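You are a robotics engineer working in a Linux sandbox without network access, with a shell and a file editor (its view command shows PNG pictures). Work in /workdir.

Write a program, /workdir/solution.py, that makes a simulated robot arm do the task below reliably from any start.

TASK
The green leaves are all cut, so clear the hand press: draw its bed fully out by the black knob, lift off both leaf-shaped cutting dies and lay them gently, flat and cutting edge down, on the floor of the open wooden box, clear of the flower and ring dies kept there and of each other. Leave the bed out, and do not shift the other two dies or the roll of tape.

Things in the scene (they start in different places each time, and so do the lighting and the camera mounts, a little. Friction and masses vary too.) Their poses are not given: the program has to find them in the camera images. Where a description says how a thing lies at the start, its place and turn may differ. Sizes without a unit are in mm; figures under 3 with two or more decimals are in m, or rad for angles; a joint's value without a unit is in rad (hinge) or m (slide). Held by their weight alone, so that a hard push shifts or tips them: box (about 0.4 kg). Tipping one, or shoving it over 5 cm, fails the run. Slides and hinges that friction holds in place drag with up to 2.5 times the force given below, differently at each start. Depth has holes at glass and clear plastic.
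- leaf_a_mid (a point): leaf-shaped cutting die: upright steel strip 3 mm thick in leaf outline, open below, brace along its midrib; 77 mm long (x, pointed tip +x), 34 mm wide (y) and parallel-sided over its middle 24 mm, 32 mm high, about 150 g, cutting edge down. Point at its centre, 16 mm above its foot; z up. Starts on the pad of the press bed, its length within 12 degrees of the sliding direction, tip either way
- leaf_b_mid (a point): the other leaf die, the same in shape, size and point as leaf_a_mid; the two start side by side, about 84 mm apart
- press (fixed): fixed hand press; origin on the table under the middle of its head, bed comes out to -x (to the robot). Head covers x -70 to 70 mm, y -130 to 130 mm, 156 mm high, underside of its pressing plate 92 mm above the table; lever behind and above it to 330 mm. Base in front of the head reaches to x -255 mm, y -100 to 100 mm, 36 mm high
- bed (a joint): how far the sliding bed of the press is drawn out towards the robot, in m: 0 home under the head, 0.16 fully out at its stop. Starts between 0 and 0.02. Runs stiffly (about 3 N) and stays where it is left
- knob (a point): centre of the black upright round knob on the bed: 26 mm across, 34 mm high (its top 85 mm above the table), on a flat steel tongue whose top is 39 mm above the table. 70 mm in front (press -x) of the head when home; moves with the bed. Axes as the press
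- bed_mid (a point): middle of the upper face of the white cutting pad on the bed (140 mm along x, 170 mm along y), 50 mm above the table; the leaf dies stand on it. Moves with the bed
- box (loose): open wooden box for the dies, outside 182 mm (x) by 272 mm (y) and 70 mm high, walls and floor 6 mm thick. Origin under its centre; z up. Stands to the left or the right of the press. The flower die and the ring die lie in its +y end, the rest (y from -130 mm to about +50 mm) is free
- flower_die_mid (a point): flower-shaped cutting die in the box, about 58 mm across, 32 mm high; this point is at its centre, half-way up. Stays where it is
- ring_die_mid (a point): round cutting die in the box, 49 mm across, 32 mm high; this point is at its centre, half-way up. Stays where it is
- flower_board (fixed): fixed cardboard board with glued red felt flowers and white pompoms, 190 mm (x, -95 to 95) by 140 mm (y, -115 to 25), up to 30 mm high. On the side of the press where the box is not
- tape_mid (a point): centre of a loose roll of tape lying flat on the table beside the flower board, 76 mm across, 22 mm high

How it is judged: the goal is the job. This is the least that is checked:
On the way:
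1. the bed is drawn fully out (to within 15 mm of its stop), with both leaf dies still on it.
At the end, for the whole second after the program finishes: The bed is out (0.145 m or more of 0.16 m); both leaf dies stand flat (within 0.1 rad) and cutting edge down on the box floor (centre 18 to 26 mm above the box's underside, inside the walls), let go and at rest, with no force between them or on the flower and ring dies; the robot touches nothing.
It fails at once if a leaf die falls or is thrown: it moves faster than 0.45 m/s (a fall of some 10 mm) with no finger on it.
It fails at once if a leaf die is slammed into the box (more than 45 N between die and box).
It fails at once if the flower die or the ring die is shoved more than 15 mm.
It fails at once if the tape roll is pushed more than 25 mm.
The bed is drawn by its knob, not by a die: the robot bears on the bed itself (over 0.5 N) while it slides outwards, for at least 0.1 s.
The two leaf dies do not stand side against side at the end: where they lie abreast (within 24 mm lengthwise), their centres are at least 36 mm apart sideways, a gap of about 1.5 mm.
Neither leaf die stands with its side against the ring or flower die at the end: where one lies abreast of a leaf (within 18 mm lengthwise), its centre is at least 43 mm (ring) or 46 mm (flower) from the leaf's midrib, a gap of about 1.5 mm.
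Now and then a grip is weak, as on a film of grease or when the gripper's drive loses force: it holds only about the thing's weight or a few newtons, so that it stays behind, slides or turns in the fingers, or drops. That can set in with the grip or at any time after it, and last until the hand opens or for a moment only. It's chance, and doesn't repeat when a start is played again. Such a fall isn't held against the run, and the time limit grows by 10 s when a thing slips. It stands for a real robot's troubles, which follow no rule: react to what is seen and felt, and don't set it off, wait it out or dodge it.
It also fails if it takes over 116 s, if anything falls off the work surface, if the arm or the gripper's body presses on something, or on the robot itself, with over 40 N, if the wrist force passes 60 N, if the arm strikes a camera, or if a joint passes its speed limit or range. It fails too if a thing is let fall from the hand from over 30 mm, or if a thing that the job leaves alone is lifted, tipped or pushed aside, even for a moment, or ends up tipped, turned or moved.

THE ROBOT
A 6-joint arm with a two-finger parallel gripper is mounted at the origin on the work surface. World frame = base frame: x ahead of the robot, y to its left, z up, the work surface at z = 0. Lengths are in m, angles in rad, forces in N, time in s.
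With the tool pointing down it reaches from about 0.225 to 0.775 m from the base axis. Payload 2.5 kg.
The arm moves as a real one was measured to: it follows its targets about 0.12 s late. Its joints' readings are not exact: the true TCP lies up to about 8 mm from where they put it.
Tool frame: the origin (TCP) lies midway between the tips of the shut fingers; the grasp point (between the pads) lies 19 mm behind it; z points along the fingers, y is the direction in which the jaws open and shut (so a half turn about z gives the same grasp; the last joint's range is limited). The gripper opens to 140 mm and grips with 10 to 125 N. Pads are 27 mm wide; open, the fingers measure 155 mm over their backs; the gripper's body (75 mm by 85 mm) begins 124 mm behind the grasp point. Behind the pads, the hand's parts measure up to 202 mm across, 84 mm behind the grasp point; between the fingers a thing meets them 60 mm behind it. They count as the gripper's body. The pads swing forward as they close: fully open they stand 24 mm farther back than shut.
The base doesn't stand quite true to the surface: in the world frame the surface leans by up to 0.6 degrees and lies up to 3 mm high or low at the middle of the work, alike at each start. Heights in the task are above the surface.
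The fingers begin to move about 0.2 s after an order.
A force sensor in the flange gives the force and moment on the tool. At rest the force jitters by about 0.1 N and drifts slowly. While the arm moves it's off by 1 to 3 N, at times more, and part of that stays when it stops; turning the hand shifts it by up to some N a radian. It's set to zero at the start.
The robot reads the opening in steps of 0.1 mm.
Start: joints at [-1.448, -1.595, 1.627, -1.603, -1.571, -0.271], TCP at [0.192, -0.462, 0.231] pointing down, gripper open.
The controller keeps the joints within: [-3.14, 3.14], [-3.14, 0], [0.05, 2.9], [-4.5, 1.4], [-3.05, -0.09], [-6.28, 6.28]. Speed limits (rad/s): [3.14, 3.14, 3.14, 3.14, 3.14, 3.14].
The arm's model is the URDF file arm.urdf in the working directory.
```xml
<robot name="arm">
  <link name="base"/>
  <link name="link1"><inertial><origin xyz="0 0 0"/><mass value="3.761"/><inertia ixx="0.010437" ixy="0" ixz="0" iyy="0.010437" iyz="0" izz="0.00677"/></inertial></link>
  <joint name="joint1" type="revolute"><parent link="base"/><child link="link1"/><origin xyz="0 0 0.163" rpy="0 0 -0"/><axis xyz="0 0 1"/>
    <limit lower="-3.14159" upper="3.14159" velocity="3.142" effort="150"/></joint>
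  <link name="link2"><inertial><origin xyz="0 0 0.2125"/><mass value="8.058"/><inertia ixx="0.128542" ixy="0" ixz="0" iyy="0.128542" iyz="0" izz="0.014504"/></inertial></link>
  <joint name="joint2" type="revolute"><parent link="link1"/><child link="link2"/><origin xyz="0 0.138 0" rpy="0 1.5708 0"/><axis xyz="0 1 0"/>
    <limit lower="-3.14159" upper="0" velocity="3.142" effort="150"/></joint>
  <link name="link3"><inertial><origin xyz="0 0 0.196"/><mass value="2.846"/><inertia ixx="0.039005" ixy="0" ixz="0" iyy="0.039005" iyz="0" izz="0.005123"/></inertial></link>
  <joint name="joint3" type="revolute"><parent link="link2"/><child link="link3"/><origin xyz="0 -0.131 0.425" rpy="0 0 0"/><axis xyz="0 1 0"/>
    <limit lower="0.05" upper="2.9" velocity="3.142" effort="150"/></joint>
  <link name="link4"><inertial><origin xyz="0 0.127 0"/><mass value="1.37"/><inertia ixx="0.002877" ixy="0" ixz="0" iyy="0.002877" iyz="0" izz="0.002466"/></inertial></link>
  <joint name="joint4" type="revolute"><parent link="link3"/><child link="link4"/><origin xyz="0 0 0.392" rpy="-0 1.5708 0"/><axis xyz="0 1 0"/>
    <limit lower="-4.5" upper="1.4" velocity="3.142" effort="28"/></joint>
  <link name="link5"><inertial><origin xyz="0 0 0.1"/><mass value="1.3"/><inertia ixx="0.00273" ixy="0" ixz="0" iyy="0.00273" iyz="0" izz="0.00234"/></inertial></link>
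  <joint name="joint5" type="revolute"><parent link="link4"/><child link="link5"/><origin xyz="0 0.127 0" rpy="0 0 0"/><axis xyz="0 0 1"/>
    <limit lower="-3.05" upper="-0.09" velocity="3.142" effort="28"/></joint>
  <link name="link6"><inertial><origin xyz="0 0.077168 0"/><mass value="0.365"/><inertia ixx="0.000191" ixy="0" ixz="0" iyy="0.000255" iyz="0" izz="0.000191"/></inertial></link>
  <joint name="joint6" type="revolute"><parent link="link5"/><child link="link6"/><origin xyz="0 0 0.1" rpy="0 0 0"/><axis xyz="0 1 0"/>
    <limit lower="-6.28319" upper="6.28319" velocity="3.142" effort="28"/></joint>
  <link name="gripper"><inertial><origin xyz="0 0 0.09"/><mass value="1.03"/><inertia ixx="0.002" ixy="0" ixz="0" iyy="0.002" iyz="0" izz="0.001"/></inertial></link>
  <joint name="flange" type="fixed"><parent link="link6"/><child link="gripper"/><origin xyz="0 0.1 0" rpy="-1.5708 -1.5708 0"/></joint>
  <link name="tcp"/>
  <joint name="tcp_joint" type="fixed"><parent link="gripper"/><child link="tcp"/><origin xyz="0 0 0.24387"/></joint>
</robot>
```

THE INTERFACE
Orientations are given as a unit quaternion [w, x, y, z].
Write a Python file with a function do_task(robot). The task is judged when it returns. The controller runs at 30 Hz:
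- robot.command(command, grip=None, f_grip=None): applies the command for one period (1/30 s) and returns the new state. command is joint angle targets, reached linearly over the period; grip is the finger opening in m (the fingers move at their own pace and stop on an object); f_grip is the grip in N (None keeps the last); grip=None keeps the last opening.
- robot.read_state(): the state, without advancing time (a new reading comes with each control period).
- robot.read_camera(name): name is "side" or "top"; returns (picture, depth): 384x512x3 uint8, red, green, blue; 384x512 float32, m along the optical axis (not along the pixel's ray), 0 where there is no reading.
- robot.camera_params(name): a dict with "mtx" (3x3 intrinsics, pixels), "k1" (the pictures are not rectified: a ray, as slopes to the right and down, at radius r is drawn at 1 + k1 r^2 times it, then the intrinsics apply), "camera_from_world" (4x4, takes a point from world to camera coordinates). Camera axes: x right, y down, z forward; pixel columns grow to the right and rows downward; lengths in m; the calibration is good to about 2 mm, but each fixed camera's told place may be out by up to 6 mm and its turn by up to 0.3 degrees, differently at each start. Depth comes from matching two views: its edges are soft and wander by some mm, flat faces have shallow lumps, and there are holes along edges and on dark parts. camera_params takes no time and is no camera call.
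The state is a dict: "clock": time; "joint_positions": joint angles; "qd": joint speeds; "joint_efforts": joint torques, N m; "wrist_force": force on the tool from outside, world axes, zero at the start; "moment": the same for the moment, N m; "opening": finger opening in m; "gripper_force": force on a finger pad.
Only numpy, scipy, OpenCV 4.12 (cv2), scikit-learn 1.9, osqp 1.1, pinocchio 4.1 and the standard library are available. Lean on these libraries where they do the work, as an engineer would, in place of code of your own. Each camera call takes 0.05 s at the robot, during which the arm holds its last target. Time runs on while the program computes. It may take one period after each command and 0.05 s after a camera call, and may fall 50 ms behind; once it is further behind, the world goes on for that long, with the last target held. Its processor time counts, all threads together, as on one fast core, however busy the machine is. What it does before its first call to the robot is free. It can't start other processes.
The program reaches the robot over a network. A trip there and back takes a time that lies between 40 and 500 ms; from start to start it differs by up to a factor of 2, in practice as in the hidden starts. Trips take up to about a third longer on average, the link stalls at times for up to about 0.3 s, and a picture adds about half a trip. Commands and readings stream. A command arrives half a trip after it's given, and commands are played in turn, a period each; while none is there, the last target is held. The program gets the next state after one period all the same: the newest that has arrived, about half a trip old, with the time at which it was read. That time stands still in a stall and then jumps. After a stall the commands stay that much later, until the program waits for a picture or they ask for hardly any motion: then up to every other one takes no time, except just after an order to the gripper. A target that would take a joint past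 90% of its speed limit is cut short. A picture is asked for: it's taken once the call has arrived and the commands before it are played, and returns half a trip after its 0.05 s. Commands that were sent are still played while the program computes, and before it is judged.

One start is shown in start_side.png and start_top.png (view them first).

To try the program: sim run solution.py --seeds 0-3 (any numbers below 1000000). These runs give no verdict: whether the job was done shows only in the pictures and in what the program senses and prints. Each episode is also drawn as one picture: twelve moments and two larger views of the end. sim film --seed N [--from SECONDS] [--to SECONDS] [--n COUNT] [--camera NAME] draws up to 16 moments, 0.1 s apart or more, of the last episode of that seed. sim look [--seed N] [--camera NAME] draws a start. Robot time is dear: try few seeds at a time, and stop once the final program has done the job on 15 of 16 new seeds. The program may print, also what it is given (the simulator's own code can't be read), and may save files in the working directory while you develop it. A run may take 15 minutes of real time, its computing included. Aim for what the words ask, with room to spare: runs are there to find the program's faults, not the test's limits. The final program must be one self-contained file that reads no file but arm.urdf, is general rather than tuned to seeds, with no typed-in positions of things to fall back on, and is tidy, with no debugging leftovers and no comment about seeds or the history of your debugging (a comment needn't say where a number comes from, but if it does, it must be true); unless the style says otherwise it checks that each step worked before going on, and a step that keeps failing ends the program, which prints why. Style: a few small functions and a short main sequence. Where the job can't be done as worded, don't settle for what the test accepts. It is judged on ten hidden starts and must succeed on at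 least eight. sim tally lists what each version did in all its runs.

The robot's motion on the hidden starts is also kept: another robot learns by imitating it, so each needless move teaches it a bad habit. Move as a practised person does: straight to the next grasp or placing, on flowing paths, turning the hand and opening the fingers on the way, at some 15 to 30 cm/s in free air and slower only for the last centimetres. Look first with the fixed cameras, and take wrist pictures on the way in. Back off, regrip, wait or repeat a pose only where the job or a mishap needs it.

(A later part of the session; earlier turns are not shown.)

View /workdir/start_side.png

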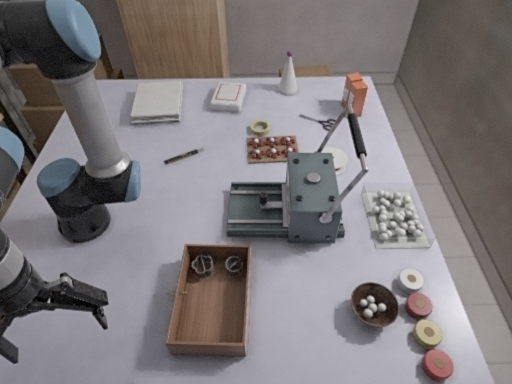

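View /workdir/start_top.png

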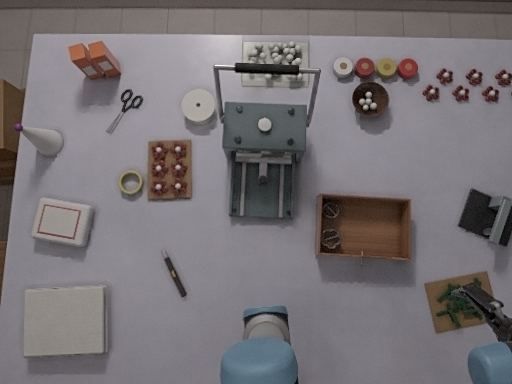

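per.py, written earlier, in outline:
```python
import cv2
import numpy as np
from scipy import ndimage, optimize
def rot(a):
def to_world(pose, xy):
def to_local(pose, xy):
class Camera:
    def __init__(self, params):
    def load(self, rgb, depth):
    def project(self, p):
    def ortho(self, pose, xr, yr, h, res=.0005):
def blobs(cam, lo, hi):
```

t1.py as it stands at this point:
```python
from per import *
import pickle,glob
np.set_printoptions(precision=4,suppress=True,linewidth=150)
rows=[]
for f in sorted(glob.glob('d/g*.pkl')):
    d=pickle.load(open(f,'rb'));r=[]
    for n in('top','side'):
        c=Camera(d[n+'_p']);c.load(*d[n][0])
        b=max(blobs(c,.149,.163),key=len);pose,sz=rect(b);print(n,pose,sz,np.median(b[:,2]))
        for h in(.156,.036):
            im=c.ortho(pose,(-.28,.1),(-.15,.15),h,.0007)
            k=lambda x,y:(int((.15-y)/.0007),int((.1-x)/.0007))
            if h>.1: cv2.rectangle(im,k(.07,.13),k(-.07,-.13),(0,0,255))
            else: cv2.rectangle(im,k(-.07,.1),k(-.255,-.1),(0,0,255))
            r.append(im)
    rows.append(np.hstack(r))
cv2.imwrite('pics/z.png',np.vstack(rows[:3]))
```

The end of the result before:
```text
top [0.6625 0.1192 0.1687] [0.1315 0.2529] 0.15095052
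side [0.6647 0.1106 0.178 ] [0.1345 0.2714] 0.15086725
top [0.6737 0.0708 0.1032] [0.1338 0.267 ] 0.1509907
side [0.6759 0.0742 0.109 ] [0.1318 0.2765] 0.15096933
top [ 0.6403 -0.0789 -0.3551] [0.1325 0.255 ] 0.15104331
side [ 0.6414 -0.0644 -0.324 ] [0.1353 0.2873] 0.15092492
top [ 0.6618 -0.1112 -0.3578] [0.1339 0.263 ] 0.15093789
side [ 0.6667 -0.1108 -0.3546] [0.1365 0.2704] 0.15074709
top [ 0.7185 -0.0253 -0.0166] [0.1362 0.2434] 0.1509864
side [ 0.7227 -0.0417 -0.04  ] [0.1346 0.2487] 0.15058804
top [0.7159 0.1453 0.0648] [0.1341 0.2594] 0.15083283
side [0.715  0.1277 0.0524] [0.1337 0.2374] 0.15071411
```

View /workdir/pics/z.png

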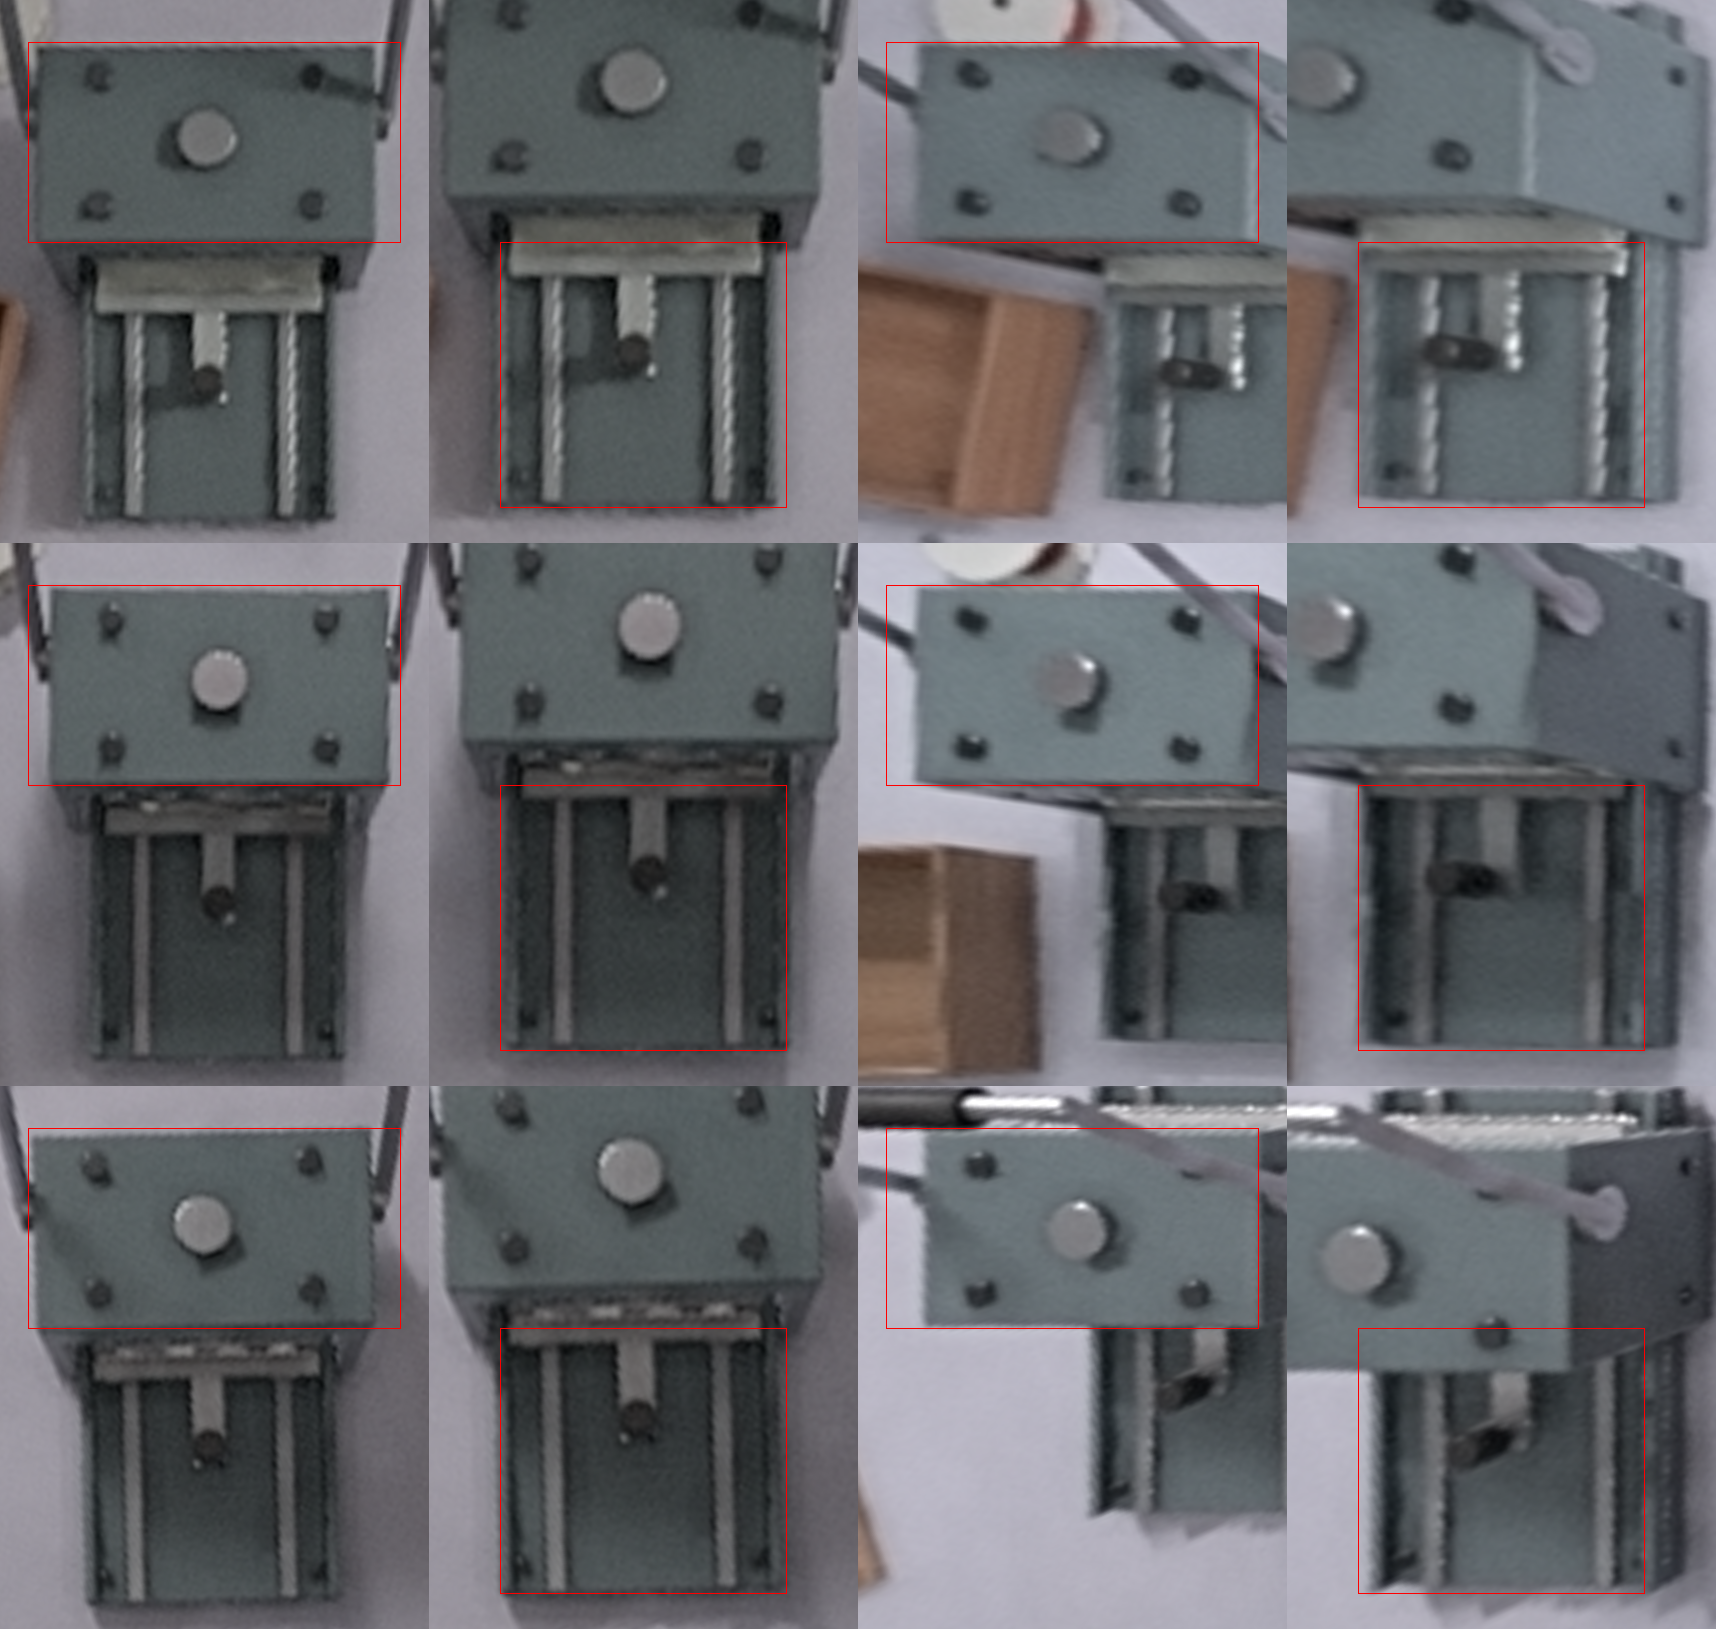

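```bash
cd /workdir; cat >> per.py <<'E'

def sample(cam, image, p):
    uv = cam.project(p)
    return ndimage.map_coordinates(image, [uv[..., 1], uv[..., 0]], order=1, mode="nearest")

def place(poses, model):
    """Model points (m, 3) put at each of the planar poses (n, 3): (n, m, 3)."""
    poses = np.atleast_2d(poses)
    c, s = np.cos(poses[:, 2:]), np.sin(poses[:, 2:])
    x, y, z = model.T
    return np.stack([poses[:, :1] + c * x - s * y, poses[:, 1:2] + s * x + c * y, z + 0 * c], -1)

def search(score, pose, span, counts, rounds=3):
    span = np.array(span, float)
    for _ in range(rounds):
        grid = np.stack(np.meshgrid(*[np.linspace(-s, s, n) for s, n in zip(span, counts)]), -1).reshape(-1, 3) + pose
        values = score(grid)
        pose = grid[np.argmax(values)]
        span, counts = 2 * span / np.maximum(np.array(counts) - 1, 1), (7, 7, 7)
    return pose, values.max()

BOLTS = np.array([[x, y, .155] for x in (-.045, .045) for y in (-.075, .075)])
def find_press(cam):
    head = max(blobs(cam, .143, .158), key=len)
    pose, _ = rect(head)
    grey = np.log(cam.rgb.mean(-1) + 5)
    spots = np.clip(cv2.medianBlur(grey, 5)*0+cv2.GaussianBlur(grey, (0, 0), 3.) - cv2.GaussianBlur(grey, (0, 0), 1.2), 0, None) ** .5
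    pose, s = search(lambda g: sample(cam, spots, place(g, BOLTS)).mean(1), pose, (.012, .024, .08), (9, 17, 9))
    return pose, s

def find_knob(cam, press):
    p = cam.points[abs(cam.points[..., 2] - .085) < .008]
    q = to_local(press, p[:, :2])
    q = q[(abs(q[:, 1]) < .025) & (q[:, 0] < -.11) & (q[:, 0] > -.33)]
    return q.mean(0), len(q)

def find_box(cam):
    p, c = cam.points, cam.rgb
    m = (p[..., 2] > .045) & (p[..., 2] < .08) & (c[..., 0] > 1.25 * c[..., 2]) & (c[..., 0] > 1.1 * c[..., 1])
    lab, n = ndimage.label(ndimage.binary_dilation(m, iterations=3))
    groups = [p[m & (lab == i)] for i in np.flatnonzero(np.bincount(lab[m]) > 100)]
    rim = min(groups, key=lambda g: abs(rect(g)[1] - (.182, .272)).sum())
    def off(pose):
        return (abs(to_local(pose, rim[:, :2])) - (.088, .133)).max(1)
    r = optimize.least_squares(off, rect(rim)[0], loss="cauchy", f_scale=.003)
    return r.x, np.median(abs(r.fun)), len(rim)
E
cat > t1.py <<'E'
from per import *
import pickle,glob,time
np.set_printoptions(precision=4,suppress=True,linewidth=150)
rows=[]
for f in sorted(glob.glob('d/g*.pkl')):
    d=pickle.load(open(f,'rb'));r=[]
    for n in('top','side'):
      for k in (0,1):
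        t=time.time();c=Camera(d[n+'_p']);t1=time.time();c.load(*d[n][k])
        pose,s=find_press(c);b=find_box(c);print(n,pose,round(s,2),find_knob(c,pose),b,round(t1-t,3),round(time.time()-t1,3))
      im=c.ortho(pose,(-.28,.1),(-.15,.15),.155,.001)
      for x,y,_ in BOLTS: cv2.circle(im,(int((.15-y)/.001),int((.1-x)/.001)),10,(0,0,255))
      r.append(im)
      im=c.ortho(b[0],(-.19,.19),(-.16,.16),.07,.001);cv2.rectangle(im,(160-136,190-91),(160+136,190+91),(0,255,0));r.append(im)
    print()
    rows.append(np.hstack([x[:380] for x in r]))
cv2.imwrite('pics/z.png',np.vstack(rows[1:5]))
E
python3 t1.py
```

View /workdir/pics/z.png

```text
top [0.6593 0.1248 0.202 ] 0.47 (array([-0.1483,  0.0077]), 34) (array([ 0.4612,  0.3898, -0.0212]), np.float64(0.0016442099766602464), 844) 0.105 0.062
top [0.6592 0.1249 0.1999] 0.47 (array([-0.1491,  0.007 ]), 32) (array([ 0.4615,  0.3899, -0.0209]), np.float64(0.001651629168345936), 820) 0.029 0.052
side [0.6678 0.1096 0.1655] 0.58 (array([-0.1556, -0.0041]), 26) (array([ 0.4677,  0.3724, -0.0225]), np.float64(0.00207907491719328), 688) 0.028 0.055
side [0.6676 0.1099 0.1664] 0.58 (array([-0.155 , -0.0037]), 25) (array([ 0.4675,  0.373 , -0.0222]), np.float64(0.00207505794270621), 680) 0.029 0.056

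top [0.6701 0.067  0.1209] 0.55 (array([-0.1352,  0.0021]), 33) (array([0.4483, 0.3676, 0.1351]), np.float64(0.0015999404926304583), 781) 0.029 0.05
top [0.6698 0.0672 0.1186] 0.55 (array([-0.1335,  0.0022]), 41) (array([0.4484, 0.3674, 0.1335]), np.float64(0.0016313837141526885), 776) 0.029 0.048
side [0.6768 0.0708 0.0928] 0.69 (array([-0.1408, -0.0024]), 27) (array([0.4481, 0.3715, 0.1346]), np.float64(0.002087422895407448), 611) 0.028 0.054
side [0.6767 0.0708 0.0937] 0.7 (array([-0.141, -0.003]), 30) (array([0.4478, 0.3722, 0.137 ]), np.float64(0.0020373440083334693), 601) 0.027 0.051

top [ 0.6389 -0.073  -0.3138] 0.5 (array([-0.1353,  0.0058]), 32) (array([ 0.4383, -0.3789, -0.1027]), np.float64(0.0014143711693651306), 927) 0.03 0.051
top [ 0.6378 -0.0723 -0.3269] 0.5 (array([-0.1332,  0.0026]), 32) (array([ 0.438 , -0.3787, -0.103 ]), np.float64(0.001379310582235449), 949) 0.026 0.04
side [ 0.6335 -0.0738 -0.3481] 0.53 (array([-0.1357, -0.0022]), 38) (array([ 0.433 , -0.3837, -0.1001]), np.float64(0.001480581580388718), 1293) 0.023 0.038
side [ 0.6335 -0.073  -0.3491] 0.52 (array([-0.1354, -0.0039]), 40) (array([ 0.4329, -0.3838, -0.0999]), np.float64(0.0014733136279779444), 1298) 0.026 0.045

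top [ 0.659  -0.1125 -0.3591] 0.56 (array([-0.1408,  0.0012]), 30) (array([ 0.4445, -0.405 ,  0.0365]), np.float64(0.001305124647021122), 850) 0.024 0.036
top [ 0.6591 -0.1127 -0.3604] 0.56 (array([-0.141 ,  0.0032]), 38) (array([ 0.4446, -0.404 ,  0.0382]), np.float64(0.0014158346690480994), 831) 0.025 0.04
side [ 0.6626 -0.1087 -0.3644] 0.64 (array([-0.141 , -0.0051]), 31) (array([ 0.447 , -0.4058,  0.0509]), np.float64(0.001269336343384067), 810) 0.04 0.047
side [ 0.6626 -0.1089 -0.3628] 0.64 (array([-0.1423, -0.0044]), 35) (array([ 0.4457, -0.4063,  0.0437]), np.float64(0.0015745030037616348), 999) 0.039 0.043

top [ 0.714  -0.0304 -0.0524] 0.55 (array([-0.1468,  0.0012]), 34) (array([ 0.4423, -0.2852, -0.0521]), np.float64(0.0013404396516560058), 755) 0.024 0.04
top [ 0.7142 -0.0305 -0.0507] 0.55 (array([-0.1472, -0.    ]), 29) (array([ 0.4424, -0.2847, -0.0498]), np.float64(0.0013803773240949335), 771) 0.024 0.039
side [ 0.7205 -0.0354 -0.0415] 0.52 (array([-0.1531, -0.0026]), 32) (array([ 0.4458, -0.2916, -0.04  ]), np.float64(0.0015780513794804857), 1121) 0.023 0.039
side [ 0.7206 -0.0352 -0.041 ] 0.52 (array([-0.1526, -0.0015]), 31) (array([ 0.4459, -0.2916, -0.0409]), np.float64(0.0015699266225389502), 1132) 0.025 0.041

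top [0.7182 0.1464 0.0545] 0.66 (array([-0.1505, -0.0042]), 46) (array([ 0.472 , -0.2873,  0.0964]), np.float64(0.0016454512755885234), 706) 0.024 0.037
top [0.7181 0.1465 0.0545] 0.65 (array([-0.1502, -0.0033]), 41) (array([ 0.4719, -0.2873,  0.0901]), np.float64(0.001714034640192874), 728) 0.022 0.033
side [0.7157 0.1399 0.0747] 0.65 (array([-0.1514,  0.0009]), 28) (array([ 0.4741, -0.2942,  0.1035]), np.float64(0.0018485429919648244), 1171) 0.025 0.04
side [0.7159 0.1399 0.0778] 0.65 (array([-0.151 , -0.0018]), 29) (array([ 0.4743, -0.2942,  0.1048]), np.float64(0.0018435224813568296), 1207) 0.025 0.037
```

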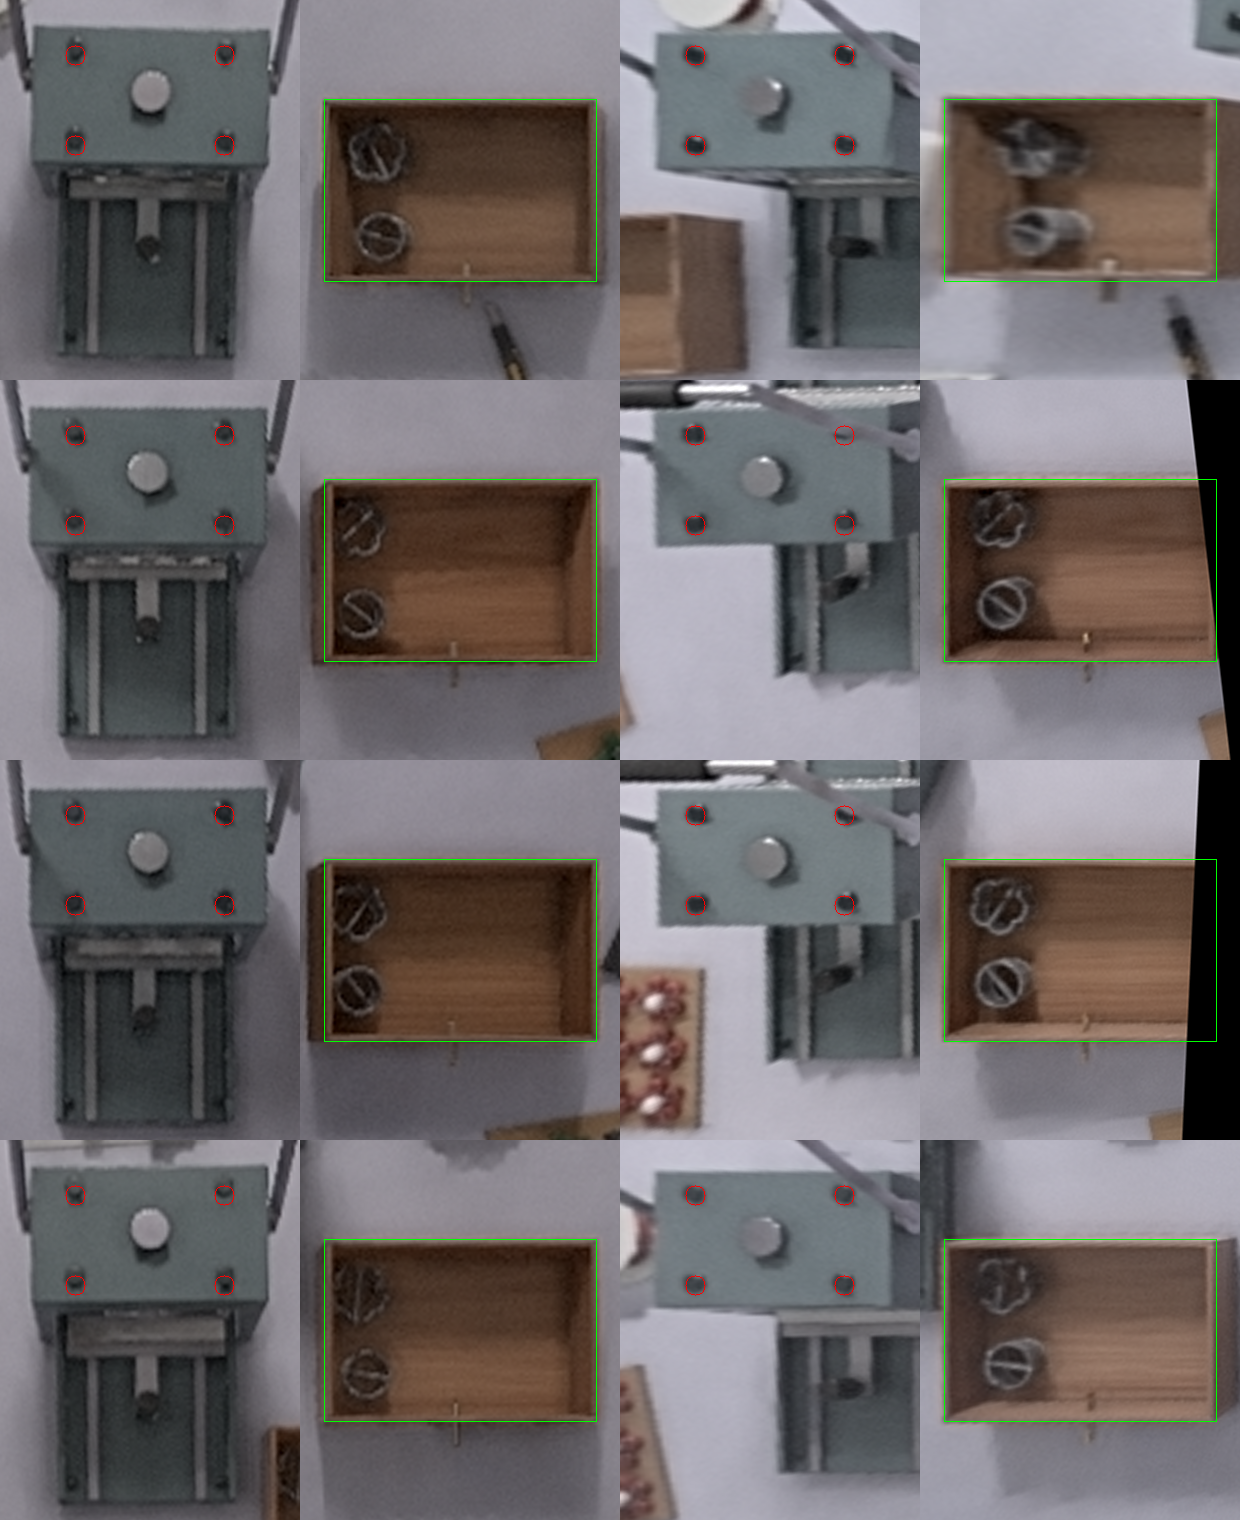

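```bash
cd /workdir; cat >> per.py <<'E'

def line(a, b, n=14):
    return np.linspace(a, b, n)
def edge_score(cam, image, segs):
    """segs: (k, n, 3) straight edges"""
    along = segs[:, -1] - segs[:, 0]
    across = np.cross(along, (0, 0, 1)); across *= .002 / np.linalg.norm(across, axis=1, keepdims=True)
    model = np.stack([segs + across[:, None], segs - across[:, None]])
    def score(poses):
        v = sample(cam, image, place(poses, model.reshape(-1, 3))).reshape(-1, *model.shape[:-1])
        return abs((v[:, 0] - v[:, 1]).mean(-1)).sum(-1)
    return score
HX,HY=.067,.118
HEAD = [line((s*HX,-.11,.15),(s*HX,.11,.15)) for s in (-1,1)]+[line((-.06,s*HY,.15),(.06,s*HY,.15)) for s in (-1,1)]
def find_press(cam, segs=HEAD):
    head = max(blobs(cam, .143, .158), key=len)
    pose, _ = rect(head)
    grey = cv2.GaussianBlur(np.log(cam.rgb[...,0] + 5),(0,0),.6)
    return search(edge_score(cam,grey,np.array(segs)), pose, (.009, .021, .075), (7, 15, 7))
E
cat > t2.py <<'E'
from per import *
import pickle,glob,time
np.set_printoptions(precision=4,suppress=True,linewidth=150)
acc={};P=[]
for f in sorted(glob.glob('d/g*.pkl')):
    d=pickle.load(open(f,'rb'));r=[]
    for n in('top','side'):
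      for k in (0,1):
        c=Camera(d[n+'_p']);t1=time.time();c.load(*d[n][k])
        pose,s=find_press(c);print(n,pose,round(s,2),find_knob(c,pose),round(time.time()-t1,3))
        for h in(.15,.03): acc.setdefault((n,h),[]).append(c.ortho(pose,(-.28,.1),(-.15,.15),h,.0005))
        p=c.points.reshape(-1,3);p=p[np.isfinite(p[:,0])];q=np.c_[to_local(pose,p[:,:2]),p[:,2]]
        if n=='top':P.append(q)
P=np.vstack(P);m=(P[:,0]<-.18)&(P[:,0]>-.24)
print([(y,round(np.median(P[m&(abs(P[:,1]-y/1e3)<.002),2])*1e3)) for y in range(-104,105,4)])
ims=[]
for k,v in acc.items():
    im=np.mean(v,0).astype('uint8')
    for y in np.arange(-.14,.15,.02): cv2.line(im,(int((.15-y)/.0005),0),(int((.15-y)/.0005),15),(0,0,255))
    ims.append(im)
    g=np.mean(v,0).mean(-1)
    def pk(pr,o):
        d=np.abs(np.gradient(pr));return [(round(o-i*.5,1),round(np.gradient(pr)[i],1)) for i in range(1,len(d)-1) if d[i]>d[i-1] and d[i]>=d[i+1] and d[i]>.7]
    if k[1]>.1: print(k,'y',pk(g[130:160].mean(0),150),'\n x',pk(g[:,200:240].mean(1),100))
    else: print(k,'y',pk(g[560:660].mean(0),150),'\n x',pk(g[600:,240:360].mean(1),-200))
cv2.imwrite('pics/z.png',np.vstack([np.hstack(ims[:2]),np.hstack(ims[2:])]))
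E
python3 t2.py | sed 's/np.float64//g'
```

View /workdir/pics/z.png

```text
top [0.6636 0.1268 0.1759] 0.77 (array([-0.1531,  0.0026]), 34) 0.081
top [0.6635 0.1269 0.1777] 0.77 (array([-0.1538,  0.0025]), 32) 0.036
side [0.6678 0.112  0.1655] 0.53 (array([-0.156 , -0.0064]), 26) 0.041
side [0.6679 0.1119 0.167 ] 0.54 (array([-0.1557, -0.0055]), 25) 0.048
top [0.6757 0.0673 0.1036] 0.93 (array([-0.1409, -0.    ]), 33) 0.063
top [0.6758 0.0676 0.1036] 0.94 (array([-0.1395,  0.0005]), 41) 0.059
side [0.6788 0.0728 0.0978] 0.64 (array([-0.143 , -0.0035]), 27) 0.063
side [0.6787 0.0725 0.0993] 0.64 (array([-0.1432, -0.0037]), 30) 0.073
top [ 0.6456 -0.0703 -0.3304] 0.74 (array([-0.1408, -0.0011]), 32) 0.076
top [ 0.6445 -0.0733 -0.3285] 0.74 (array([-0.1399,  0.0011]), 32) 0.08
side [ 0.6385 -0.0724 -0.2959] 0.68 (array([-0.14  ,  0.0022]), 38) 0.08
side [ 0.6469 -0.075  -0.2724] 0.66 (array([-0.1487,  0.0048]), 40) 0.087
top [ 0.6653 -0.1132 -0.3497] 0.92 (array([-0.1469,  0.0009]), 30) 0.078
top [ 0.6651 -0.1134 -0.351 ] 0.92 (array([-0.1469,  0.0031]), 38) 0.088
side [ 0.6749 -0.1147 -0.3527] 0.82 (array([-0.1547, -0.0021]), 31) 0.077
side [ 0.6749 -0.1149 -0.3522] 0.82 (array([-0.156 , -0.0015]), 35) 0.074
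top [ 0.7224 -0.0311 -0.0496] 0.87 (array([-0.1552,  0.0018]), 34) 0.04
top [ 0.7222 -0.0312 -0.049 ] 0.88 (array([-0.1553,  0.0005]), 29) 0.048
side [ 0.7202 -0.0334 -0.0504] 0.54 (array([-0.1526, -0.0059]), 32) 0.046
side [ 0.7199 -0.0335 -0.0494] 0.53 (array([-0.1518, -0.0044]), 31) 0.05
top [0.7185 0.1461 0.0723] 0.82 (array([-0.1509, -0.0012]), 46) 0.045
top [0.7185 0.1458 0.0733] 0.83 (array([-0.1505,  0.0002]), 41) 0.04
side [0.7177 0.1383 0.0675] 0.49 (array([-0.1533,  0.0016]), 28) 0.037
side [0.7179 0.1382 0.0673] 0.49 (array([-0.1529, -0.0016]), 29) 0.041
[(-104, 5), (-100, 17), (-96, 30), (-92, 31), (-88, 25), (-84, 23), (-80, 22), (-76, 22), (-72, 22), (-68, 23), (-64, 27), (-60, 29), (-56, 29), (-52, 25), (-48, 22), (-44, 22), (-40, 22), (-36, 22), (-32, 22), (-28, 22), (-24, 22), (-20, 22), (-16, 21), (-12, 22), (-8, 22), (-4, 22), (0, 22), (4, 22), (8, 23), (12, 22), (16, 23), (20, 23), (24, 23), (28, 23), (32, 23), (36, 23), (40, 22), (44, 22), (48, 23), (52, 23), (56, 27), (60, 29), (64, 29), (68, 26), (72, 23), (76, 22), (80, 22), (84, 23), (88, 24), (92, 28), (96, 32), (100, 25), (104, 8)]
('top', 0.15) y [(139.5, (0.9)), (132.5, (-7.2)), (122.5, (1.3)), (117.0, (2.1)), (8.5, (1.0)), (-8.5, (-1.0)), (-117.0, (0.8)), (-121.5, (-3.7)), (-126.5, (1.6)), (-133.5, (7.7))] 
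 x [(91.0, (-1.8)), (86.5, (0.9)), (67.5, (-5.9)), (-68.0, (-4.2)), (-73.0, (0.9)), (-82.5, (2.1)), (-104.0, (-1.6)), (-114.5, (-0.7)), (-119.5, (-1.5)), (-128.0, (0.7)), (-262.0, (-0.8)), (-273.0, (1.7))]
('top', 0.03) y [(101.5, (-2.1)), (92.0, (-3.1)), (85.5, (0.9)), (71.0, (-1.9)), (66.0, (5.4)), (54.0, (-5.1)), (47.0, (1.1)), (-48.5, (-2.3)), (-53.5, (6.0)), (-66.0, (-4.7)), (-86.0, (-1.4)), (-91.0, (3.7)), (-98.5, (1.9)), (-113.5, (0.8)), (-144.5, (-1.2))] 
 x [(-252.5, (-1.5)), (-258.5, (1.4)), (-264.0, (1.3)), (-274.0, (1.3))]
('side', 0.15) y [(148.0, (-0.8)), (143.0, (-1.9)), (139.0, (-2.2)), (134.0, (-1.7)), (129.5, (-1.3)), (121.5, (1.4)), (118.5, (1.2)), (89.0, (-0.9)), (68.5, (0.9)), (-62.5, (-1.0)), (-117.0, (-0.9)), (-122.0, (0.8)), (-127.5, (0.8)), (-135.0, (0.7)), (-138.0, (0.8))] 
 x [(93.0, (0.7)), (90.0, (-1.2)), (82.0, (-4.0)), (73.0, (2.0)), (67.0, (-3.3)), (57.5, (-1.0)), (-68.5, (-1.0)), (-72.5, (1.9)), (-77.0, (-0.7)), (-82.5, (4.8)), (-121.0, (-1.7)), (-195.5, (0.9)), (-198.5, (1.0)), (-210.5, (-0.9)), (-275.0, (1.2)), (-277.0, (1.2))]
('side', 0.03) y [(104.5, (-3.8)), (97.0, (-2.1)), (85.0, (0.9)), (68.0, (1.3)), (53.5, (-2.0)), (43.5, (1.1)), (-53.0, (1.7)), (-65.5, (-2.9)), (-75.0, (1.0)), (-87.5, (1.4)), (-96.5, (-0.8)), (-104.0, (0.8)), (-110.5, (-1.0)), (-120.5, (2.1))] 
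 x [(-255.5, (1.9)), (-262.0, (1.1)), (-269.5, (1.7))]
```

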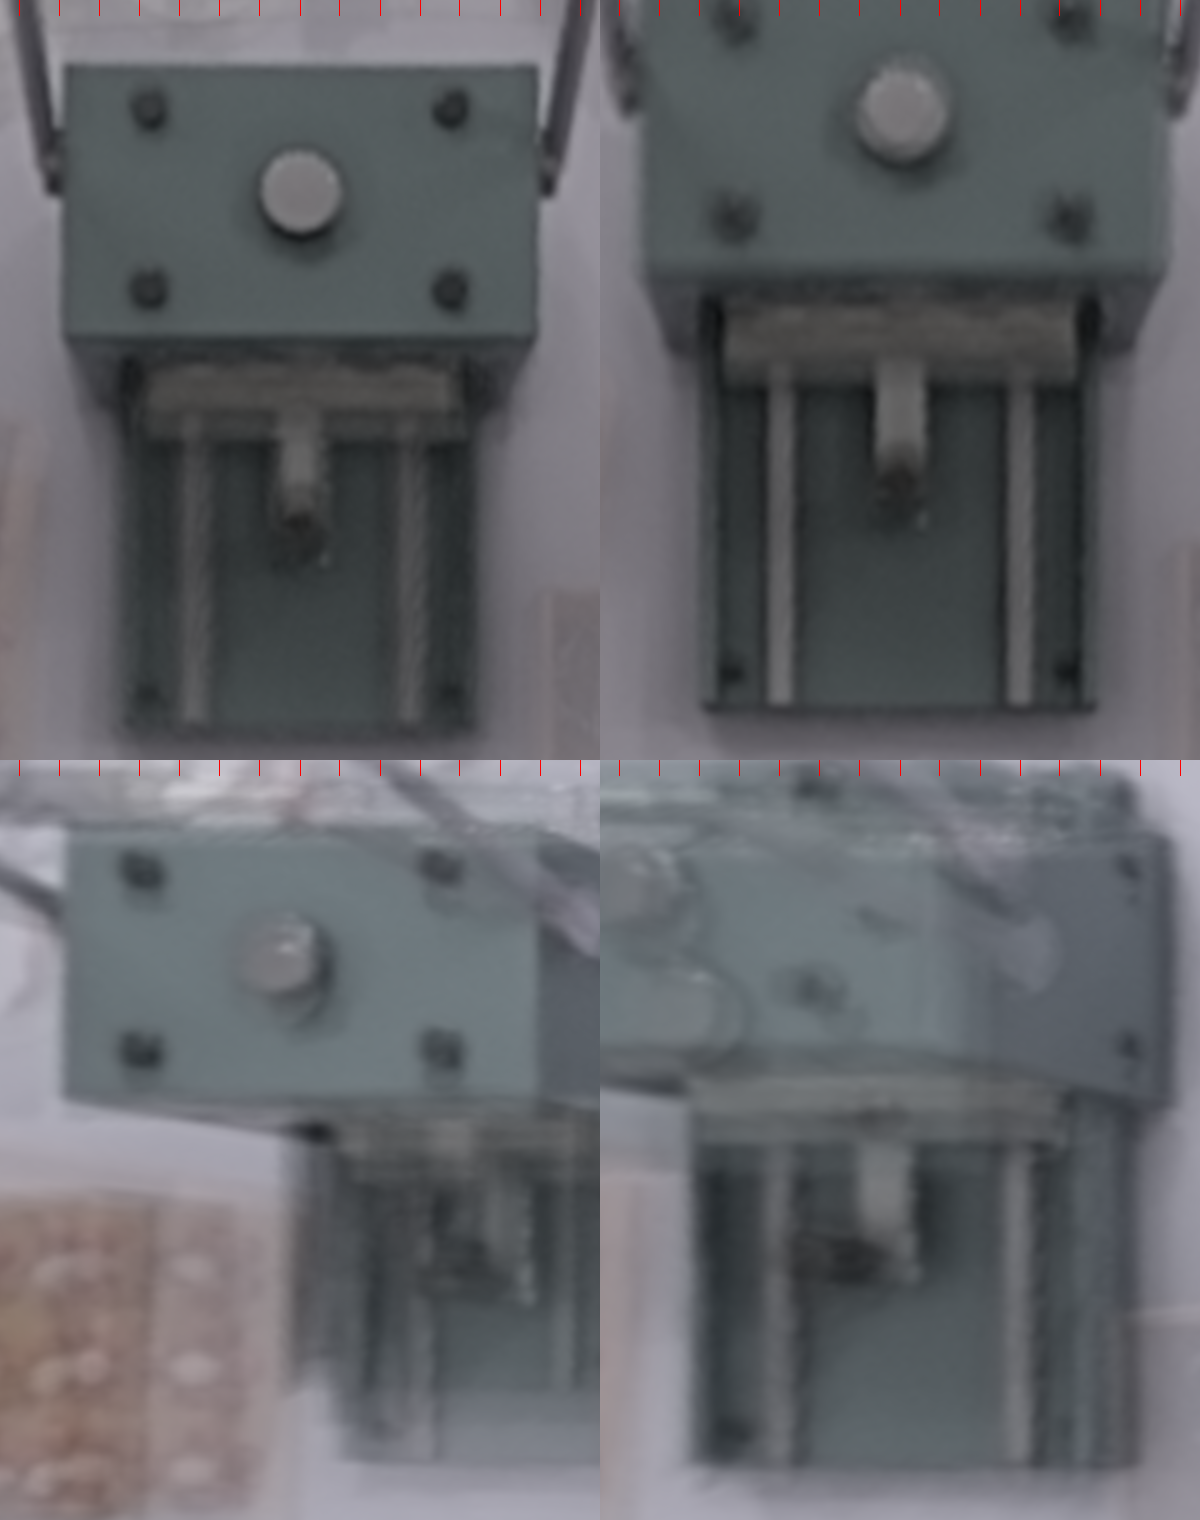

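```bash
cd /workdir; cat >> per.py <<'E'
HX,HY=.068,.118
EDGES = np.array([line((s*HX,-.11,.15),(s*HX,.11,.15)) for s in (-1,1)]+[line((-.06,s*HY,.15),(.06,s*HY,.15)) for s in (-1,1)]
   +[line((-.245,y,.03),(-.12,y,.03)) for y in (-.066,-.054,.054,.066)]+[line((-.255,-.09,.022),(-.255,.09,.022))])
def find_press(cam):
    head = max(blobs(cam, .143, .158), key=len)
    pose, _ = rect(head)
    grey = cv2.GaussianBlur(np.log(cam.rgb[...,0] + 5),(0,0),.6)
    return search(edge_score(cam,grey,EDGES), pose, (.009, .021, .06), (7, 15, 9))
E
python3 t2.py | head -24
cat > mot.py <<'E'
import pinocchio as pin
DT = 1 / 30
class Arm:
    def __init__(self, robot):
        self.model = pin.buildModelFromUrdf("arm.urdf")
        self.data, self.tcp = self.model.createData(), self.model.getFrameId("tcp")
        self.robot, self.state = robot, robot.read_state()
        self.q = np.array(self.state["joint_positions"])
        self.target = self.fk(self.q)
        self.log=[]
    def fk(self, q):
        pin.framesForwardKinematics(self.model, self.data, np.array(q))
        m = self.data.oMf[self.tcp]
        return np.r_[m.translation, np.arctan2(-m.rotation[0, 1], m.rotation[1, 1])]
    def ik(self, pose):
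        c, s = np.cos(pose[3]), np.sin(pose[3])
        goal = np.array([[-c, -s, 0], [-s, c, 0], [0, 0, -1]])
        q = self.q.copy()
        for _ in range(3):
            jac = pin.computeFrameJacobian(self.model, self.data, q, self.tcp, pin.LOCAL_WORLD_ALIGNED)
            m = pin.updateFramePlacement(self.model, self.data, self.tcp)
            q += np.linalg.solve(jac, np.r_[pose[:3] - m.translation, pin.log3(goal @ m.rotation.T)])
        return q
    def step(self, pose=None, grip=None, force=None):
        if pose is not None:
            self.target, self.q = np.array(pose), self.ik(pose)
        s=self.state = self.robot.command(self.q, grip, force)
        self.log.append(np.r_[s['clock'],self.target,self.fk(s['joint_positions']),s['wrist_force'],s['moment'],s['opening'],s['gripper_force']])
    def plan(self, *legs, blend=.4):
        poses, times = [self.target], [0]
        for pose, speed in legs:
            d = pose - poses[-1]
            times.append(times[-1] + max(np.linalg.norm(d[:3]) / speed, abs(d[3]) / 1.5, 1e-3))
            poses.append(pose)
        w = np.hanning(round(blend / DT) + 2)[1:-1]
        t = DT * np.arange(2 - len(w), np.ceil(times[-1] / DT) + len(w))
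        return np.stack([np.convolve(np.interp(t, times, c), w / w.sum(), "valid") for c in np.transpose(poses)], 1)
    def move(self,*legs,grip=None,force=None):
        for p in self.plan(*legs): self.step(p,grip,force)
    def hold(self,t,grip=None,force=None):
        for _ in range(round(t/DT)): self.step(None,grip,force)
E
cat > ex.py <<'E'
import pickle,os
def do_task(robot):
    arm=Arm(robot);print(arm.target)
    cams={n:Camera(robot.camera_params(n)) for n in('top','side')};out={'pics':[]}
    def look(tag):
        r={n:robot.read_camera(n) for n in cams};out['pics'].append((tag,r,arm.target.copy(),arm.q.copy(),arm.state['opening']))
        for n in cams: cams[n].load(*r[n]);out[n+'_p']=robot.camera_params(n)
    look('start')
    ps=[find_press(c)[0] for c in cams.values()];press=np.mean(ps,0);press[2]=ps[0][2]
    kx=find_knob(cams['top'],ps[0])[0][0]
    table=np.mean([c.table for c in cams.values()],0);print(ps,kx,table);out['ps']=ps
    def at(x,y,h):
        w=to_world(press,(x,y));return np.r_[w,h+w@table[:2]+table[2],press[2]]
    arm.move((at(kx-.02,0,.15),.3),(at(kx,0,.1),.2),(at(kx,0,.06),.1),grip=.07,force=10)
    arm.hold(.4);look('knob')
    arm.hold(1.5,0,10)
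    s=arm.state;f=to_local(np.r_[0,0,press[2]],s['wrist_force'][:2]);print('closed',s['opening'],f,s['moment'],s['gripper_force'])
    y=0
    for i in range(3):
        s=arm.state;f=to_local(np.r_[0,0,press[2]],s['wrist_force'][:2])
        if abs(f[1])<2:break
        y+=np.sign(f[1])*max(s['opening']-.026,0)/2+f[1]/20000
        arm.move((at(kx,y,.06),.03));arm.hold(.7);print(y,arm.state['opening'],arm.state['wrist_force'])
    arm.hold(.3,0,20)
    arm.move((at(-.28,y,.06),.12),(at(-.3,y,.06),.03));arm.hold(.6)
    print('pulled',arm.state['wrist_force'])
    for i in range(10):
        if to_local(np.r_[0,0,press[2]],arm.state['wrist_force'][:2])[0]>12: break
        arm.move((at(-.302-.002*i,y,.06),.03));arm.hold(.3)
    print('stop',i,arm.state['wrist_force'])
    look('out');arm.hold(.6,.06);look('open')
    arm.move((at(-.3,y,.13),.2));arm.hold(.3);look('up')
    arm.move((at(-.16,y+.042,.11),.2));arm.hold(.3);look('over')
    out['log']=np.array(arm.log);out['press']=press;out['y']=y
    pickle.dump(out,open(f'd/e{int(press[0]*1e3)}.pkl','wb'))
E
cat per.py mot.py ex.py > x.py; sim run x.py --seeds 0-3
```

```text
top [0.663  0.1258 0.1792] 2.79 (array([-0.1522,  0.0039]), 34) 0.181
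top [0.6628 0.1259 0.1782] 2.8 (array([-0.153 ,  0.0035]), 32) 0.166
side [0.6688 0.1066 0.1655] 1.62 (array([-0.1561, -0.001 ]), 26) 0.151
side [0.6686 0.1069 0.1659] 1.63 (array([-0.1555, -0.0006]), 25) 0.134
top [0.6757 0.0677 0.1025] 2.59 (array([-0.1409, -0.0005]), 33) 0.118
top [0.6758 0.0676 0.1019] 2.59 (array([-0.1395,  0.0003]), 41) 0.12
side [0.6788 0.0724 0.0961] 1.67 (array([-0.143 , -0.0034]), 27) 0.127
side [0.6787 0.0725 0.0965] 1.69 (array([-0.1432, -0.0041]), 30) 0.124
top [ 0.6439 -0.0726 -0.3321] 2.41 (array([-0.14  ,  0.0014]), 32) 0.082
top [ 0.6458 -0.071  -0.3213] 2.39 (array([-0.1404, -0.0005]), 32) 0.078
side [ 0.6368 -0.0718 -0.3259] 1.89 (array([-0.1382, -0.0021]), 38) 0.116
side [ 0.6369 -0.0717 -0.3252] 1.88 (array([-0.1382, -0.003 ]), 40) 0.132
top [ 0.6647 -0.1125 -0.3558] 2.53 (array([-0.1461, -0.0004]), 30) 0.134
top [ 0.6648 -0.1127 -0.3549] 2.53 (array([-0.1463,  0.002 ]), 38) 0.139
side [ 0.6736 -0.1144 -0.3594] 2.11 (array([-0.1533, -0.003 ]), 31) 0.12
side [ 0.6736 -0.1142 -0.3578] 2.11 (array([-0.1545, -0.0026]), 35) 0.142
top [ 0.722  -0.0311 -0.0485] 2.44 (array([-0.1549,  0.002 ]), 34) 0.097
top [ 0.7219 -0.0308 -0.0479] 2.43 (array([-0.1549,  0.0004]), 29) 0.08
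side [ 0.7215 -0.033  -0.047 ] 1.59 (array([-0.154 , -0.0058]), 32) 0.08
side [ 0.7216 -0.0328 -0.046 ] 1.59 (array([-0.1535, -0.0047]), 31) 0.117
top [0.7178 0.1457 0.0706] 2.39 (array([-0.1502, -0.0012]), 46) 0.08
top [0.7178 0.1458 0.0717] 2.41 (array([-0.1498, -0.    ]), 41) 0.082
side [0.7177 0.1403 0.0636] 1.53 (array([-0.1535, -0.001 ]), 28) 0.08
side [0.7176 0.1402 0.0623] 1.53 (array([-0.1527, -0.0043]), 29) 0.096
seed 0: ran (19.74 s, 0.47 s of it while the program computed)
  peaks (forces smoothed over 0.04 s; joint_speed as a share of its limit): {'wrist_N': 21.74, 'joint_speed': 0.63}
  printed:
    [ 0.19185314 -0.4617357   0.23119272  1.96460033]
    [array([ 0.64378178, -0.07287443, -0.33434474]), array([ 0.63682483, -0.07183954, -0.32629771])] -0.13943239849842515 [-0.00900992  0.0064209   0.00185267]
    closed 0.025168000000000003 [  3.63994331 -11.77207793] [-1.53125505  0.67767777  0.05253442] 13.040598928928375
    -0.0005886038963819852 0.025168000000000003 [ 1.05983932 -9.27340405  2.02307649]
    -0.001009209281792994 0.025168000000000003 [ 2.6491712  -7.10748915  1.41028388]
    -0.0013014387571835474 0.025168000000000003 [ 2.96898236 -5.73333613  1.4661529 ]
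    pulled [ 13.14707129 -19.26218186 -14.67917405]
    stop 0 [ 13.14707129 -19.26218186 -14.67917405]
seed 1: ran (20.32 s, 0.38 s of it while the program computed)
  peaks (forces smoothed over 0.04 s; joint_speed as a share of its limit): {'wrist_N': 39.14, 'joint_speed': 0.52}
  printed:
    [ 0.19185314 -0.4617357   0.23119272  1.96458833]
    [array([0.66279852, 0.12586895, 0.1790871 ]), array([0.66858826, 0.10688619, 0.16696295])] -0.15382925528182373 [-0.00761692  0.00782997  0.00019357]
    closed 0.025454 [-7.5616889  14.86955529] [4.19868791 1.51012636 0.03619162] 10.172885097563267
    0.000743477764748589 0.025311 [-8.68296152  9.54671047  5.90337358]
    0.0012905145084203596 0.025311 [-7.61889989  6.5395141   4.93867461]
    0.0016801190437556101 0.025311 [-7.25314084  4.566657    4.53911552]
    pulled [ 2.27484919 15.25617518  1.82088017]
    stop 1 [ 25.28269987  17.25722376 -19.6392549 ]
seed 2: ran (21.03 s, 0.26 s of it while the program computed)
  peaks (forces smoothed over 0.04 s; joint_speed as a share of its limit): {'wrist_N': 17.75, 'joint_speed': 0.64}
  printed:
    [ 0.19185868 -0.46173339  0.23119272  1.96460033]
    [array([ 0.66466016, -0.11245042, -0.35534159]), array([ 0.66464848, -0.111286  , -0.36112899])] -0.14633740653041769 [-0.00268204  0.00606271  0.00130892]
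    closed 0.025311 [ -4.47902631 -14.91197621] [-4.14630125  2.47683517  0.08497358] 10.68163376301527
    -0.0007455988104548719 0.025311 [-7.39425395 -9.05795126  3.90230684]
    -0.0012988298006499184 0.025311 [-6.1618241  -6.34143332  3.98452426]
    -0.0017032814775135834 0.025311 [-5.27207518 -4.38204555  3.76670469]
    pulled [-1.02143469 -9.32875451 10.7523449 ]
    stop 1 [  9.73686965 -13.09443578  -1.43253352]
seed 3: ran (20.39 s, 0.33 s of it while the program computed)
  peaks (forces smoothed over 0.04 s; joint_speed as a share of its limit): {'wrist_N': 20.11, 'joint_speed': 0.52}
  printed:
    [ 0.19185314 -0.4617357   0.23119272  1.96458833]
    [array([0.6757285 , 0.0674261 , 0.10151456]), array([0.6785707 , 0.07253932, 0.09776492])] -0.14018273969143918 [-0.00618605  0.00161856 -0.00158899]
    closed 0.025454 [-2.43197559 15.96191038] [5.88999668 1.40426251 0.01386752] 9.482375895604491
    0.0007980955187535523 0.025454 [-3.95024205 11.11647101  6.32314359]
    0.0013710735244716902 0.025454 [-3.70063518  8.54303221  5.82151037]
    0.0018147772545508327 0.025454 [-2.91694586  5.89761232  5.73710086]
    pulled [2.7774802  7.42865229 7.95745765]
    stop 1 [13.5979913   8.29107358 -3.61276095]
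seed 0 drawn, picture: /workdir/pics/film_10_0.png
seed 1 drawn, picture: /workdir/pics/film_10_1.png
seed 2 drawn, picture: /workdir/pics/film_10_2.png
seed 3 drawn, picture: /workdir/pics/film_10_3.png
4 run
```

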